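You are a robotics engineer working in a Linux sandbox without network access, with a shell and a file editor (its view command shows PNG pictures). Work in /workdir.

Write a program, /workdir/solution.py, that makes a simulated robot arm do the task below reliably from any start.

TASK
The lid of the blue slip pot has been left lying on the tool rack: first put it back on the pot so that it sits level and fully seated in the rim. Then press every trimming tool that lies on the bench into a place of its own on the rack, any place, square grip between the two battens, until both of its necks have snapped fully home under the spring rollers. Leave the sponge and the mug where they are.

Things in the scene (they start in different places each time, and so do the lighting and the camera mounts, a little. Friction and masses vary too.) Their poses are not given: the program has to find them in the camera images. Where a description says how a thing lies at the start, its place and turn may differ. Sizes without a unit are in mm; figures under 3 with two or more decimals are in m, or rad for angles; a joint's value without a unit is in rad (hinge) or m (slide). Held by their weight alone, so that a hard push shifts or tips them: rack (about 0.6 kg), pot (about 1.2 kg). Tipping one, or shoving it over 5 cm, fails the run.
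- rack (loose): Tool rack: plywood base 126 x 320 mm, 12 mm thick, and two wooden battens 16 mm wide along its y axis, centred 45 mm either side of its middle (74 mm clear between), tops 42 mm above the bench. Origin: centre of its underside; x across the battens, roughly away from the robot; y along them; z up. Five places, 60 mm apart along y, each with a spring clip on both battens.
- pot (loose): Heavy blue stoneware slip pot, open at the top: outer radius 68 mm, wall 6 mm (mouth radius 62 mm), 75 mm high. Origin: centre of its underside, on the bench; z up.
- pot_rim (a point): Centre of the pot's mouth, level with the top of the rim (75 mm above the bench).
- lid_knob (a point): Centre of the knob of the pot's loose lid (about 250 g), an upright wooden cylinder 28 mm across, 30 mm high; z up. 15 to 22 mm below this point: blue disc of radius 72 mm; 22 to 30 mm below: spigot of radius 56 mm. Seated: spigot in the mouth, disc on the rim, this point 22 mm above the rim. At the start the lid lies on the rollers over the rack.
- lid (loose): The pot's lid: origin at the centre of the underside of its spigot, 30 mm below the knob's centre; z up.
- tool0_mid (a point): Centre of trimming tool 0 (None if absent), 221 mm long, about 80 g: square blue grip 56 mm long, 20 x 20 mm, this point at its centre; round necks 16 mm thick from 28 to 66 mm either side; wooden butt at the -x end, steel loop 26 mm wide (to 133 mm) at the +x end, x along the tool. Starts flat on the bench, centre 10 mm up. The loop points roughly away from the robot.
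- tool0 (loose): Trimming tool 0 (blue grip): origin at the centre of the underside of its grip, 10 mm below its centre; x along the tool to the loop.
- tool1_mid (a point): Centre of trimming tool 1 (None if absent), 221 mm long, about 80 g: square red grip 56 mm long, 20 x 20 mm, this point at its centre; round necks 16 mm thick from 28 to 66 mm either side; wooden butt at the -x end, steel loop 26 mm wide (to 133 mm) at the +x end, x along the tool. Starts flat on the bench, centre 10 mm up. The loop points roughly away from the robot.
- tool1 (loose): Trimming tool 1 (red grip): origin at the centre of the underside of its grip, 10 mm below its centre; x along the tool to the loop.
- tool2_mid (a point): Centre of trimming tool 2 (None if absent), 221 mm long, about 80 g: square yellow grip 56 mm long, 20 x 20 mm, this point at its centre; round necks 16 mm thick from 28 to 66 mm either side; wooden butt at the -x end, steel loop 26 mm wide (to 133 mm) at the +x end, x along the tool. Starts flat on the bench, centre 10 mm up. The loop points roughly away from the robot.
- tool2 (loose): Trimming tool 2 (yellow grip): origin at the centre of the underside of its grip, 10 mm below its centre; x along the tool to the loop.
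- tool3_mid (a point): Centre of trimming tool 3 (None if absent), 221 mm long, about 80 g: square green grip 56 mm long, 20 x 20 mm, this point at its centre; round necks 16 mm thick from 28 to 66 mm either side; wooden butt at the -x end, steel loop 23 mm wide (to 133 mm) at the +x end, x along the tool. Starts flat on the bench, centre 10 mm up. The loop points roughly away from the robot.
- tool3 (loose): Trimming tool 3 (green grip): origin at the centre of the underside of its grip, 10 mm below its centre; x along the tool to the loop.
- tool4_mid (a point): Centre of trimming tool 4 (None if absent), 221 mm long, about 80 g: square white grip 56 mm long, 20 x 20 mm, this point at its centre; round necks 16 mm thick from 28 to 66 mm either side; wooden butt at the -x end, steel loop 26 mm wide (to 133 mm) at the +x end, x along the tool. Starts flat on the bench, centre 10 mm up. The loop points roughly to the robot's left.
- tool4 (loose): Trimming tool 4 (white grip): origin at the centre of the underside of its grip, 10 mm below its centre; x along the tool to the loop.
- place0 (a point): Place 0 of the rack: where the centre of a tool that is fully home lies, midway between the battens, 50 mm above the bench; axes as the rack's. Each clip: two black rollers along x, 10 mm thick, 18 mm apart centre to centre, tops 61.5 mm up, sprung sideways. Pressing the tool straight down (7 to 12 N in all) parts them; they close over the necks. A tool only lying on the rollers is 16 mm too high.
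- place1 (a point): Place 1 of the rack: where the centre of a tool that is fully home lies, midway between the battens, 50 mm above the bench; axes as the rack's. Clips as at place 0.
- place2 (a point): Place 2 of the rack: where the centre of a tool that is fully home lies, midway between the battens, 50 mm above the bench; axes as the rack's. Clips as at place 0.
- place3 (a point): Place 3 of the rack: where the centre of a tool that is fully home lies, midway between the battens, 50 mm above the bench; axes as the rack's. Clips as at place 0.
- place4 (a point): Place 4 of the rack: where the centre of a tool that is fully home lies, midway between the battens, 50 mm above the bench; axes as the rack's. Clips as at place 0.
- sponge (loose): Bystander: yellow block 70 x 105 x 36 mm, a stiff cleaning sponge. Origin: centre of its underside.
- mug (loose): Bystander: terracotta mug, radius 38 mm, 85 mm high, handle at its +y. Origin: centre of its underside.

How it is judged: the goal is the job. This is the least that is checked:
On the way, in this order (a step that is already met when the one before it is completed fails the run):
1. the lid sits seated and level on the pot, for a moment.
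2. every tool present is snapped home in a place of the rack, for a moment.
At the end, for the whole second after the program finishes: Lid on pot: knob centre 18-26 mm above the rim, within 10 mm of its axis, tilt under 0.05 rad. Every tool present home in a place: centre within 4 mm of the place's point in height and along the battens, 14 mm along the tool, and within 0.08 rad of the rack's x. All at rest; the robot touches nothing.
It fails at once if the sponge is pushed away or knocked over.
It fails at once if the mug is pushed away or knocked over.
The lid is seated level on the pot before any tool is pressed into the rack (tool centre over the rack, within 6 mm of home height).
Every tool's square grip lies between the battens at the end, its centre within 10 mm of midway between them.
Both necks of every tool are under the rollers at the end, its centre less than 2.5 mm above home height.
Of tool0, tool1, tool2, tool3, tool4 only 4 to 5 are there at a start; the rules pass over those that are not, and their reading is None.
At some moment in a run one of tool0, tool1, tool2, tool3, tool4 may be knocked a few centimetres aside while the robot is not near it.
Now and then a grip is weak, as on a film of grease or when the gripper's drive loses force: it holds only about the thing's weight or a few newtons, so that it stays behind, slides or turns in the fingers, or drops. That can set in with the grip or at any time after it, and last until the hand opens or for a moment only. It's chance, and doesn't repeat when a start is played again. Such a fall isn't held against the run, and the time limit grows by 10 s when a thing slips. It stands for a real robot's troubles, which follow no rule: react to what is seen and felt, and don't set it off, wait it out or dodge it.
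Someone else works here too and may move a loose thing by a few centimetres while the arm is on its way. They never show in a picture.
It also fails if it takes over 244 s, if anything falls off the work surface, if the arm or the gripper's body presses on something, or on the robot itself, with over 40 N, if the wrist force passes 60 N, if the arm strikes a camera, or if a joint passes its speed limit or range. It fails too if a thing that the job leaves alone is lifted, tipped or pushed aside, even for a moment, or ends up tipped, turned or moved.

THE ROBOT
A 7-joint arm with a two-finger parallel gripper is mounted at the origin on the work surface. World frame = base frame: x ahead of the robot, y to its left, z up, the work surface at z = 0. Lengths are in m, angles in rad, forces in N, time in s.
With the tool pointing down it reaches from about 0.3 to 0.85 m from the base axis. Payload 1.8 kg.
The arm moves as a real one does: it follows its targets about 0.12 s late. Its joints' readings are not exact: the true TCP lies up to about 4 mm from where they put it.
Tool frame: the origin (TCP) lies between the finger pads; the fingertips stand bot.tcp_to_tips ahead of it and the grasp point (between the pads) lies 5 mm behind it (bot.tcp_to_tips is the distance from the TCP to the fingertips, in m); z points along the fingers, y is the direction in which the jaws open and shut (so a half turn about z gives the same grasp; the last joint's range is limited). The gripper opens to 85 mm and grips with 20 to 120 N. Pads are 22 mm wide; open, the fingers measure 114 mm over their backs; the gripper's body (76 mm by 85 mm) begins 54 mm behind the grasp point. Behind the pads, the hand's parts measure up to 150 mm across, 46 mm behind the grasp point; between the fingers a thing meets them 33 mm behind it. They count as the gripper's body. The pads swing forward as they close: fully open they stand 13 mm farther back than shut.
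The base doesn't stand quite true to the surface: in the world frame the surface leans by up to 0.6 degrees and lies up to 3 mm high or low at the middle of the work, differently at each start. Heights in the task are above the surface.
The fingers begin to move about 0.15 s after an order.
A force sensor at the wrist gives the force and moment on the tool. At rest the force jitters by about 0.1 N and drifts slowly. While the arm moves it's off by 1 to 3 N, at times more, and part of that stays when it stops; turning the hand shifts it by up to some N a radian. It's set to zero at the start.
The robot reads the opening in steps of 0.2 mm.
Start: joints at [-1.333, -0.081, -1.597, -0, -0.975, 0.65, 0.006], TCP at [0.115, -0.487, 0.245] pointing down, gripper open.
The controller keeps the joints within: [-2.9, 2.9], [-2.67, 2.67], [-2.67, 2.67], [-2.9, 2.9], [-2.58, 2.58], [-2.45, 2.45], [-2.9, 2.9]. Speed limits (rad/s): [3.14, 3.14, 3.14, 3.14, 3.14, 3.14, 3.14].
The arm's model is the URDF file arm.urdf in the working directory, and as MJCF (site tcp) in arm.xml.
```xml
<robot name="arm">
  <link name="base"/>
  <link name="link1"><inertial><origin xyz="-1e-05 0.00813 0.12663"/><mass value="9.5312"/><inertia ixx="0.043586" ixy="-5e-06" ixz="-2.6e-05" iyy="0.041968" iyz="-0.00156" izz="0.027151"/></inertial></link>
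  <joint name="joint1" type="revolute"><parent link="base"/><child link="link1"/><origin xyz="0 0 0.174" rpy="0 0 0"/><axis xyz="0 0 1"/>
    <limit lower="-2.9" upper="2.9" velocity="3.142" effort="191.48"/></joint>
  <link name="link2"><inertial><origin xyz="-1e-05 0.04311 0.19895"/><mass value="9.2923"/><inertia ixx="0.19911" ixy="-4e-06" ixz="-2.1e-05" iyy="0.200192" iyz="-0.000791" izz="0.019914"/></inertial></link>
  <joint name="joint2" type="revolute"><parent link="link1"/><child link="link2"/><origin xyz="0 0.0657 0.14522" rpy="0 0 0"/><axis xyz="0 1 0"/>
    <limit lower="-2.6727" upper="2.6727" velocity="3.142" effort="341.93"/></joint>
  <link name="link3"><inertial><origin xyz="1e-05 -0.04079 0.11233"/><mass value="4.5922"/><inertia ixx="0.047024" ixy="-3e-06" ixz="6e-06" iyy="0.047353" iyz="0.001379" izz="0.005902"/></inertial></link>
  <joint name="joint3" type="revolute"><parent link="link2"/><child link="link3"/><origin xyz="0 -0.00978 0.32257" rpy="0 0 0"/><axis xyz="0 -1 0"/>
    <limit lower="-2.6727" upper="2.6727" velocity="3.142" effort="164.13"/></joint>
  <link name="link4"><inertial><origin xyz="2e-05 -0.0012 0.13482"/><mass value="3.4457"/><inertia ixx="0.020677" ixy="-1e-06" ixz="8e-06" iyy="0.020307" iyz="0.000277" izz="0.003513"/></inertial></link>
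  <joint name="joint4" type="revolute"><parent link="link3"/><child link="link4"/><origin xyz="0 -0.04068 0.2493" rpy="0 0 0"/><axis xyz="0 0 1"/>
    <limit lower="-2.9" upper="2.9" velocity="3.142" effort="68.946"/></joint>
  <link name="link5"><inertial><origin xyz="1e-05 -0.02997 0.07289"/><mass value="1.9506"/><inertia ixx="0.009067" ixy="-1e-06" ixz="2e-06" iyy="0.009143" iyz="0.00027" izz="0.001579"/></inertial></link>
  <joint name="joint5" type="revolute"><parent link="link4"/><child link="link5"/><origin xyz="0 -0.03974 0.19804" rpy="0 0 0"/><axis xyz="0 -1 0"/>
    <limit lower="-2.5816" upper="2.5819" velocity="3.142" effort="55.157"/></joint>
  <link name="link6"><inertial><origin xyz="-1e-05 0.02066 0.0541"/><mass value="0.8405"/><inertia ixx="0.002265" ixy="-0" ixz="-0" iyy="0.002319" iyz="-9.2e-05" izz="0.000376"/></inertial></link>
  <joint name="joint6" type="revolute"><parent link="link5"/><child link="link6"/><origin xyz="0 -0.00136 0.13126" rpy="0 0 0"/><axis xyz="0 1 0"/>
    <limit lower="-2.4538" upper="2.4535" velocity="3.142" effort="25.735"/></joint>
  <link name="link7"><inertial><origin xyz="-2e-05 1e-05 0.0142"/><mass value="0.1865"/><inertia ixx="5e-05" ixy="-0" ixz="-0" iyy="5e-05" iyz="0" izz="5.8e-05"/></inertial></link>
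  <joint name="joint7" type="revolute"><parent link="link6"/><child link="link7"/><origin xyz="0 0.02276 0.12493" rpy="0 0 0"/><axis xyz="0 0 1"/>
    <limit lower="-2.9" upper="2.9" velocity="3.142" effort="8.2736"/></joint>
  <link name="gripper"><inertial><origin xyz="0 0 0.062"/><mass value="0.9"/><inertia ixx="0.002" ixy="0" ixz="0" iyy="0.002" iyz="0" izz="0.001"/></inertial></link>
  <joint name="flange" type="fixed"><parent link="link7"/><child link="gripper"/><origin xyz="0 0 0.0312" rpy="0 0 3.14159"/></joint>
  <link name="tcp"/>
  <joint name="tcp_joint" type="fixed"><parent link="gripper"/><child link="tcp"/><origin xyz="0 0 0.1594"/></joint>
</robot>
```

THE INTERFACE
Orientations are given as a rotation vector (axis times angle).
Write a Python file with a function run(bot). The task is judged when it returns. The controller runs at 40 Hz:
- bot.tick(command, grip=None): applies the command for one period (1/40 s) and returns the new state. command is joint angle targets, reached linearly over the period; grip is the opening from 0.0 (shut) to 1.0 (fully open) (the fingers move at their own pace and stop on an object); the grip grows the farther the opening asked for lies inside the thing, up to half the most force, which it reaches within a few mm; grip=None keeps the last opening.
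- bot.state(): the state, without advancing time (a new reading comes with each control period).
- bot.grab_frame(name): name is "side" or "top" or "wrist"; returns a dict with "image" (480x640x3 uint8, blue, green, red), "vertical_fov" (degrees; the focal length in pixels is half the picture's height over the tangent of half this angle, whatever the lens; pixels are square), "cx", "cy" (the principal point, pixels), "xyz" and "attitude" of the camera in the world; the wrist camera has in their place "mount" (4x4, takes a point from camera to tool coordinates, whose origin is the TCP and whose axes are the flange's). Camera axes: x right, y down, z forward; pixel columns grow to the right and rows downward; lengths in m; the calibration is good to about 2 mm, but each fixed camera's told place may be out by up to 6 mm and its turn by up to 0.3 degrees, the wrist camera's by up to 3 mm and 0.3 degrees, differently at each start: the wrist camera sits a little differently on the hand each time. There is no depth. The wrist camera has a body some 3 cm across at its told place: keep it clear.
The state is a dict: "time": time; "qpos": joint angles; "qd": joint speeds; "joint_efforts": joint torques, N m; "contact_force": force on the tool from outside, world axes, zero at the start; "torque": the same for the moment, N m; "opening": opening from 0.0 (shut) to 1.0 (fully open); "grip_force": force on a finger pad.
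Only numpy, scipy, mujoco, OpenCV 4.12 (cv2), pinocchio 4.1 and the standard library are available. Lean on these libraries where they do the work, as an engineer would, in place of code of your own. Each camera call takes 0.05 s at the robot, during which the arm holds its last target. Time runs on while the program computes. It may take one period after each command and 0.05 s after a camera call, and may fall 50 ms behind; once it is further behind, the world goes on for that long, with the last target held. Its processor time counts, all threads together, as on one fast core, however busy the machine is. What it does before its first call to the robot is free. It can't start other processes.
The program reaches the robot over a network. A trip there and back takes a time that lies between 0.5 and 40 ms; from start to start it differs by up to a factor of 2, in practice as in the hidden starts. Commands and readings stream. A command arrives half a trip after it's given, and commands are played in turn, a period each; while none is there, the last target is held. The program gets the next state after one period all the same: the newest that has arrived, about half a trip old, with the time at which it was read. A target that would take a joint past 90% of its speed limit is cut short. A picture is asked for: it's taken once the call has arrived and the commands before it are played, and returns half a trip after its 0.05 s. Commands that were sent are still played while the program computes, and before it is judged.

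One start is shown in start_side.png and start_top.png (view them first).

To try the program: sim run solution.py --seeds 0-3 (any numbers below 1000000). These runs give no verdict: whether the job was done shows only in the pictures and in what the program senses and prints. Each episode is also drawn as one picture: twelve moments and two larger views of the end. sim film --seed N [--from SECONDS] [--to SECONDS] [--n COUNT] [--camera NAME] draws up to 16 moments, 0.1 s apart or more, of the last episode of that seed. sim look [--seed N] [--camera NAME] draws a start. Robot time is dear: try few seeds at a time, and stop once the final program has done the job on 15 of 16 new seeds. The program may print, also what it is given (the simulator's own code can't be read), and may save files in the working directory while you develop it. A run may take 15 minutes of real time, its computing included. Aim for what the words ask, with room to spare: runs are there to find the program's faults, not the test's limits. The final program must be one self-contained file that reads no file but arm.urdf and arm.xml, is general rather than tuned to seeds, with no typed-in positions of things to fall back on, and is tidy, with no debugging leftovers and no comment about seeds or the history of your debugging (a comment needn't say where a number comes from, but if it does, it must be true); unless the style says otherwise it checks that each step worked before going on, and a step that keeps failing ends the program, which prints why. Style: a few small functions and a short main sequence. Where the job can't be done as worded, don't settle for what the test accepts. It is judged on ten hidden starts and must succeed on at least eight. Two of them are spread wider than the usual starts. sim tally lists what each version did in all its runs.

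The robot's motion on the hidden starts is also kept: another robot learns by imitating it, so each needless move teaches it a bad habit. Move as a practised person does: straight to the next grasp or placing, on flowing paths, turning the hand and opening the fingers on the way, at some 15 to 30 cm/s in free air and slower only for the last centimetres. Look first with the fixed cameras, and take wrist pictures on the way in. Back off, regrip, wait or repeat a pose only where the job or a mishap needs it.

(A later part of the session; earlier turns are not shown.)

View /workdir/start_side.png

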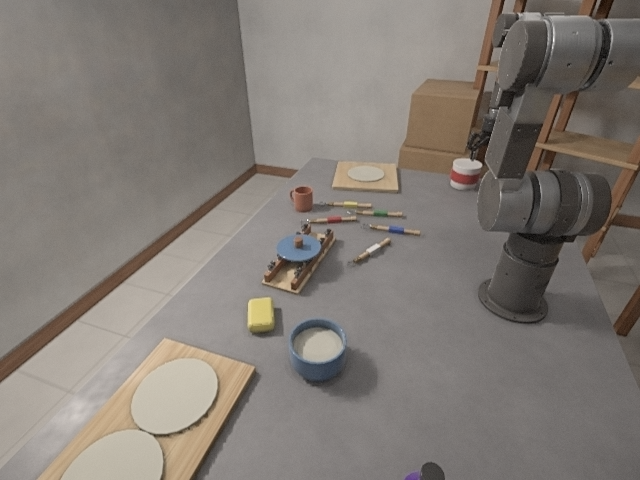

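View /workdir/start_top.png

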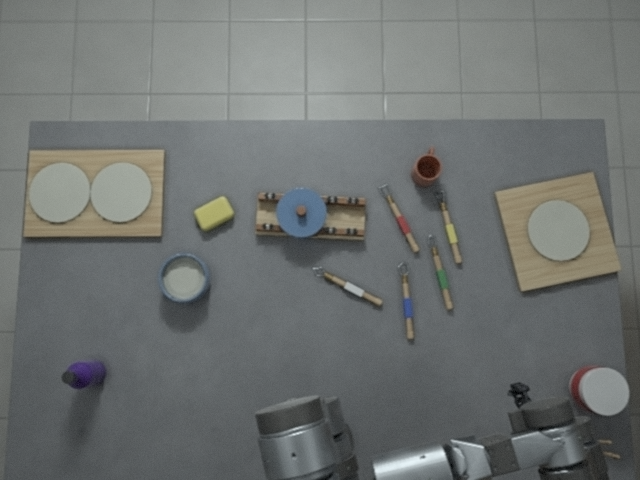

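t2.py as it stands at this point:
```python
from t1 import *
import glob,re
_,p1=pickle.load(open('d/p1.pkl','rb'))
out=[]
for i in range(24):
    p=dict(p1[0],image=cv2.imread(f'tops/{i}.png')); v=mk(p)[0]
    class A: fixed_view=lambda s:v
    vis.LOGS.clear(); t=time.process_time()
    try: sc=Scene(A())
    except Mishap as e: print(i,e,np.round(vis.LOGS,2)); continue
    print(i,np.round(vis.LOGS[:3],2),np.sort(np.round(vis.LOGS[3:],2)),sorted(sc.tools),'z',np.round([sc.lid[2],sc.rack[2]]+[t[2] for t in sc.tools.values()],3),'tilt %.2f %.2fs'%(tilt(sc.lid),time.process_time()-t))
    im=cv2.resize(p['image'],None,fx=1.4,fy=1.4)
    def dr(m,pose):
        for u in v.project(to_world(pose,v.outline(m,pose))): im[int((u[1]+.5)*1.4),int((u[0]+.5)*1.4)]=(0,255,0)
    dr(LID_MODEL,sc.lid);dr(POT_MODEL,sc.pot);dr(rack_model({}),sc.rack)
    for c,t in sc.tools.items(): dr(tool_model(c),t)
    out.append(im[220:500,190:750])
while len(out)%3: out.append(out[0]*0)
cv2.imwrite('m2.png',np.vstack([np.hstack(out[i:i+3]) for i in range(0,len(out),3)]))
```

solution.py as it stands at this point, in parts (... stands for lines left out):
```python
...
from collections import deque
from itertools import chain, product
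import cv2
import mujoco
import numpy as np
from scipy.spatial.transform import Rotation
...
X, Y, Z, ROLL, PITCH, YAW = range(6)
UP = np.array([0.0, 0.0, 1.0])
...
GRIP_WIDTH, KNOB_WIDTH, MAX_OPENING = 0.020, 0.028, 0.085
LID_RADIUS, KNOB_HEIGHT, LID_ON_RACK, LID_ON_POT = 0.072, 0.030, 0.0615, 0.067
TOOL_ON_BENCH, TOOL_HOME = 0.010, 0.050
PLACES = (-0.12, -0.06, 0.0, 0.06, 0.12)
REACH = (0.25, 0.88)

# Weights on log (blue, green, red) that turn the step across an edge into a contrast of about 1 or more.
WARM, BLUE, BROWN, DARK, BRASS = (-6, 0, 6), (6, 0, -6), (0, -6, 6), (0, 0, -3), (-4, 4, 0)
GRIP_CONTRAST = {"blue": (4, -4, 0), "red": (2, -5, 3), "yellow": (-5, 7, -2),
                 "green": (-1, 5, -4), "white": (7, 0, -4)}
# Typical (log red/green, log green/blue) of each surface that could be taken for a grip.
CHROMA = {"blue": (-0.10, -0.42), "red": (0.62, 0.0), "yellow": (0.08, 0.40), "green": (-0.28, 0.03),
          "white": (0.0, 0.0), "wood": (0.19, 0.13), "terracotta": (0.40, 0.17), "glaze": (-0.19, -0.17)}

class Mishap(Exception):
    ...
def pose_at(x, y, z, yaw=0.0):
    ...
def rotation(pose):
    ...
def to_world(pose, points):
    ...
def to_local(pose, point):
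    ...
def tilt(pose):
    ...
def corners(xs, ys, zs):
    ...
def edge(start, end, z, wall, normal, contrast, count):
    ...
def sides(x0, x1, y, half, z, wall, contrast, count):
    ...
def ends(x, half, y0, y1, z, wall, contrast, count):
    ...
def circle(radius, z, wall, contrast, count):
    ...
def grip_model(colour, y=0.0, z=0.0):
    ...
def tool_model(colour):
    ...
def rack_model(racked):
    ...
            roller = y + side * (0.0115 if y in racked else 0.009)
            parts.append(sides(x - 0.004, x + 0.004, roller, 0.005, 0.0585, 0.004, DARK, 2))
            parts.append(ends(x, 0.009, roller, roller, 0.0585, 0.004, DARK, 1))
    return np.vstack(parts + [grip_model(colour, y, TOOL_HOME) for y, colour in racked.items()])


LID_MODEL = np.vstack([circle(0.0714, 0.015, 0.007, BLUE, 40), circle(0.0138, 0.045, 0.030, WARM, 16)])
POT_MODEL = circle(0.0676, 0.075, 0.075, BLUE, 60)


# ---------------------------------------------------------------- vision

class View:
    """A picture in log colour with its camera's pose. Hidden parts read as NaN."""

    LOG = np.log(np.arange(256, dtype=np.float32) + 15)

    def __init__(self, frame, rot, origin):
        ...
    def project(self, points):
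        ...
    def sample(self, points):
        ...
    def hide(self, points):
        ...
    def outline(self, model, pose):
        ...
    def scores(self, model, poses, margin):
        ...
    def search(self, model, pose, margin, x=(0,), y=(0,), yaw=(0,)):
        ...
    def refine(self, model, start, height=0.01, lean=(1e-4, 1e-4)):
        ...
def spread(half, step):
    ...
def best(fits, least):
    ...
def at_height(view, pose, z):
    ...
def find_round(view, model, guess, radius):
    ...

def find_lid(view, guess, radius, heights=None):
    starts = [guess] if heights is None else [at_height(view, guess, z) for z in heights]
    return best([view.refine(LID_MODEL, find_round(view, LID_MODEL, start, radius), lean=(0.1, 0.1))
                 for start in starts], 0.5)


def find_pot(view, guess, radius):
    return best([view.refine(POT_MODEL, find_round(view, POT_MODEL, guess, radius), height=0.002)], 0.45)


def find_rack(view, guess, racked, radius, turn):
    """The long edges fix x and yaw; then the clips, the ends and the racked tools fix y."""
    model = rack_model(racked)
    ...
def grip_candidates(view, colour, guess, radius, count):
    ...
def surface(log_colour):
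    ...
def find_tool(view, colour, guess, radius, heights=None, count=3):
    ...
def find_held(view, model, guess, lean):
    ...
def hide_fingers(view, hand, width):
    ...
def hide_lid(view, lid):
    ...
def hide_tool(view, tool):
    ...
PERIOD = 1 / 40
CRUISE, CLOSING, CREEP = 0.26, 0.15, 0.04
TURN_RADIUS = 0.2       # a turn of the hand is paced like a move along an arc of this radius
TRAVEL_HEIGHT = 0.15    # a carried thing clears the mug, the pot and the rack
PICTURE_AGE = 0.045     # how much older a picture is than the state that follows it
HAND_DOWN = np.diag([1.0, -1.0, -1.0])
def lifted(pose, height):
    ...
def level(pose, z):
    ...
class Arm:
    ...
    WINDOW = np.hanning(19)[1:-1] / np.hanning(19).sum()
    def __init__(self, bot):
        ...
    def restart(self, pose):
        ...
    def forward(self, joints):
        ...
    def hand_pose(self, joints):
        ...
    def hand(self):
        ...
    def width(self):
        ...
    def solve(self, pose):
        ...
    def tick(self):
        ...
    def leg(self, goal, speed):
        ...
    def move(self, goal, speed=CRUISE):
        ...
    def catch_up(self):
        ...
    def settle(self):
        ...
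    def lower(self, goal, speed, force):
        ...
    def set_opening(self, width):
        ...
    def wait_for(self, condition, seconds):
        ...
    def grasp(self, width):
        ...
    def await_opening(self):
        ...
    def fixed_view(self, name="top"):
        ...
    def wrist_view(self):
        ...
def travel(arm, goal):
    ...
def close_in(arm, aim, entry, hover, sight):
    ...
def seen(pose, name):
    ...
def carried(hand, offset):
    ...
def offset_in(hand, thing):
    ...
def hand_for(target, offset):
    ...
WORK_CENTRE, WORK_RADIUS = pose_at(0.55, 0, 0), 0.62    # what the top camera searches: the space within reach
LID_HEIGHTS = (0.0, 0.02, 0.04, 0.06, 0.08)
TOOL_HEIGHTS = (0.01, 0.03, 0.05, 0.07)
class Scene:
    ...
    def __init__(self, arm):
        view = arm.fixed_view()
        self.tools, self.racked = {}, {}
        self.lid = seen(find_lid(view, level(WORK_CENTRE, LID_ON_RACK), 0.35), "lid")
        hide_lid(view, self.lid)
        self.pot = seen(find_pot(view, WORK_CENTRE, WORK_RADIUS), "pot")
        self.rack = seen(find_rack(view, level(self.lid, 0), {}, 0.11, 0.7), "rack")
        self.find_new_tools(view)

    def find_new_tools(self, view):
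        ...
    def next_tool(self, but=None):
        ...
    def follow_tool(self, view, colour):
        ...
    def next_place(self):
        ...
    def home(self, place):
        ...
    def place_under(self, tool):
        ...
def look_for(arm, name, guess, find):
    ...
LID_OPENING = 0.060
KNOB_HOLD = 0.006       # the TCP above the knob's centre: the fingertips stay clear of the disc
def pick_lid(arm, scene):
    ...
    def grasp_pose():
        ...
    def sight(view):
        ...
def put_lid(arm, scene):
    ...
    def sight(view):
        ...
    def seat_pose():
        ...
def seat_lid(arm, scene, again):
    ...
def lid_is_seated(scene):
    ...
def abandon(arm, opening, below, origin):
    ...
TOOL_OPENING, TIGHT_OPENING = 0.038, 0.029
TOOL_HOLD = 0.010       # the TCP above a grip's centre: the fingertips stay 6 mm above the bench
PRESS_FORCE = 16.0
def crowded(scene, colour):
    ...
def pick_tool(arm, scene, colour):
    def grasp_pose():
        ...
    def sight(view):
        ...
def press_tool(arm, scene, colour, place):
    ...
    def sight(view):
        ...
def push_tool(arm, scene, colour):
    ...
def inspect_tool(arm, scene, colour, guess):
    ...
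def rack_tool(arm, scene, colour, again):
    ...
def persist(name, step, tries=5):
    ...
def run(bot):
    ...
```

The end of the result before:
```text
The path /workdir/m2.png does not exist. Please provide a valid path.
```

```bash
cd /workdir; python - <<'E'
s=open('solution.py').read()
def rep(a,b):
    global s
    assert a in s,a
    s=s.replace(a,b)
rep("0.075, 0.075, BLUE, 60)\n","0.075, 0.075, BLUE, 60)\n# From afar the thin rim hardly shows, but the pale slip inside it does.\nOPEN_POT_MODEL = np.vstack([circle(0.069, 0.075, 0.075, BLUE, 20), circle(0.058, 0.060, 0, SLIP, 32)])\n")
rep("WARM, BLUE, BROWN, DARK, BRASS = (-6, 0, 6), (6, 0, -6), (0, -6, 6), (0, 0, -3), (-4, 4, 0)","WARM, BLUE, BROWN = (-6, 0, 6), (6, 0, -6), (0, -6, 6)\nDARK, BRASS, SLIP = (0, 0, -3), (-4, 4, 0), (-6, 0, 8)")
rep("""def find_pot(view, guess, radius):
    return best([view.refine(POT_MODEL, find_round(view, POT_MODEL, guess, radius), height=0.002)], 0.45)""","""def find_pot(view, guess, radius, model=POT_MODEL):
    return best([view.refine(model, find_round(view, model, guess, radius), height=0.002)], 0.4)""")
rep("find_pot(view, WORK_CENTRE, WORK_RADIUS)","find_pot(view, WORK_CENTRE, WORK_RADIUS, OPEN_POT_MODEL)")
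open('solution.py','w').write(s)
E
export OMP_NUM_THREADS=1; python t2.py
```

View /workdir/m2.png

```text
0 [0.8  0.56 0.41] [0.   0.21 0.48 0.5  0.57] ['blue', 'green', 'yellow'] z [0.066 0.001 0.01  0.011 0.01 ] tilt 0.08 0.47s
1 [0.79 0.61 0.4 ] [0.19 0.26 0.53 0.53 0.57] ['blue', 'green', 'red'] z [ 0.06  -0.005  0.01   0.01   0.01 ] tilt 0.07 0.44s
2 [0.81 0.59 0.37] [0.37 0.48 0.53 0.53 0.53] ['blue', 'green', 'red', 'yellow'] z [ 0.059 -0.014  0.01   0.011  0.01   0.01 ] tilt 0.09 0.45s
3 [0.79 0.58 0.45] [0.36 0.49 0.56 0.58 0.59] ['blue', 'green', 'red', 'yellow'] z [ 0.06  -0.007  0.01   0.011  0.01   0.01 ] tilt 0.04 0.43s
4 [0.79 0.58 0.48] [0.29 0.54 0.56 0.6  0.62] ['blue', 'green', 'red', 'yellow'] z [ 0.054 -0.017  0.01   0.011  0.01   0.01 ] tilt 0.03 0.48s
5 [0.81 0.58 0.38] [0.29 0.48 0.52 0.55 0.57] ['blue', 'green', 'red', 'yellow'] z [ 0.066 -0.002  0.01   0.011  0.01   0.01 ] tilt 0.10 0.41s
6 [0.79 0.58 0.41] [0.   0.21 0.47 0.52 0.54] ['blue', 'green', 'yellow'] z [ 0.061 -0.001  0.01   0.011  0.01 ] tilt 0.06 0.41s
7 [0.79 0.6  0.47] [0.21 0.58 0.6  0.62 0.62] ['blue', 'green', 'red', 'yellow'] z [ 0.064 -0.006  0.01   0.011  0.01   0.01 ] tilt 0.01 0.33s
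8 [0.76 0.55 0.47] [0.2  0.55 0.56 0.58 0.61] ['blue', 'green', 'red', 'yellow'] z [ 0.065 -0.002  0.01   0.011  0.01   0.01 ] tilt 0.09 0.33s
9 [0.8  0.62 0.36] [0.18 0.44 0.5  0.53 0.54] ['blue', 'green', 'red'] z [ 0.058 -0.008  0.01   0.01   0.01 ] tilt 0.10 0.36s
10 [0.77 0.55 0.43] [0.   0.17 0.26 0.55 0.58] ['blue', 'green'] z [ 0.056 -0.003  0.01   0.01 ] tilt 0.05 0.34s
11 [0.8  0.58 0.47] [0.   0.28 0.53 0.57 0.63] ['blue', 'red', 'yellow'] z [ 0.06  -0.014  0.01   0.011  0.01 ] tilt 0.11 0.32s
12 [0.8  0.58 0.39] [0.   0.17 0.51 0.54 0.56] ['blue', 'green', 'yellow'] z [ 0.06  -0.004  0.01   0.01   0.011] tilt 0.08 0.32s
13 [0.79 0.54 0.32] [0.2  0.38 0.52 0.53 0.54] ['blue', 'green', 'red'] z [ 0.06  -0.003  0.01   0.01   0.01 ] tilt 0.08 0.31s
14 [0.79 0.6  0.42] [0.28 0.5  0.53 0.56 0.58] ['blue', 'green', 'red', 'yellow'] z [ 0.064 -0.005  0.01   0.011  0.01   0.01 ] tilt 0.04 0.31s
15 [0.7  0.57 0.38] [0.   0.   0.46 0.5  0.61] ['blue', 'white', 'yellow'] z [ 0.063 -0.008  0.01   0.01   0.012] tilt 0.08 0.36s
16 [0.79 0.6  0.44] [0.   0.2  0.24 0.53 0.54] ['green', 'yellow'] z [ 0.062 -0.009  0.011  0.01 ] tilt 0.07 0.32s
17 [0.79 0.56 0.31] [0.   0.32 0.47 0.53 0.54] ['blue', 'green', 'yellow'] z [0.061 0.003 0.01  0.011 0.01 ] tilt 0.13 0.32s
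18 [0.8  0.6  0.43] [0.25 0.51 0.53 0.58 0.59] ['blue', 'green', 'red', 'yellow'] z [ 0.055 -0.009  0.01   0.011  0.01   0.01 ] tilt 0.07 0.31s
19 [0.78 0.55 0.38] [0.   0.15 0.31 0.5  0.5 ] ['green', 'yellow'] z [ 0.061 -0.008  0.011  0.011] tilt 0.06 0.31s
20 [0.8  0.58 0.44] [0.   0.26 0.49 0.49 0.53] ['blue', 'green', 'yellow'] z [0.062 0.    0.01  0.011 0.01 ] tilt 0.11 0.31s
21 [0.79 0.55 0.45] [0.22 0.49 0.55 0.55 0.56] ['blue', 'green', 'red', 'yellow'] z [ 0.062 -0.003  0.01   0.011  0.01   0.01 ] tilt 0.03 0.33s
22 [0.77 0.6  0.48] [0.5  0.52 0.54 0.56 0.59] ['blue', 'green', 'red', 'white', 'yellow'] z [0.062 0.004 0.01  0.011 0.01  0.011 0.01 ] tilt 0.01 0.33s
23 [0.8  0.56 0.45] [0.   0.22 0.52 0.54 0.59] ['blue', 'green', 'yellow'] z [ 0.057 -0.009  0.009  0.011  0.01 ] tilt 0.04 0.33s
```

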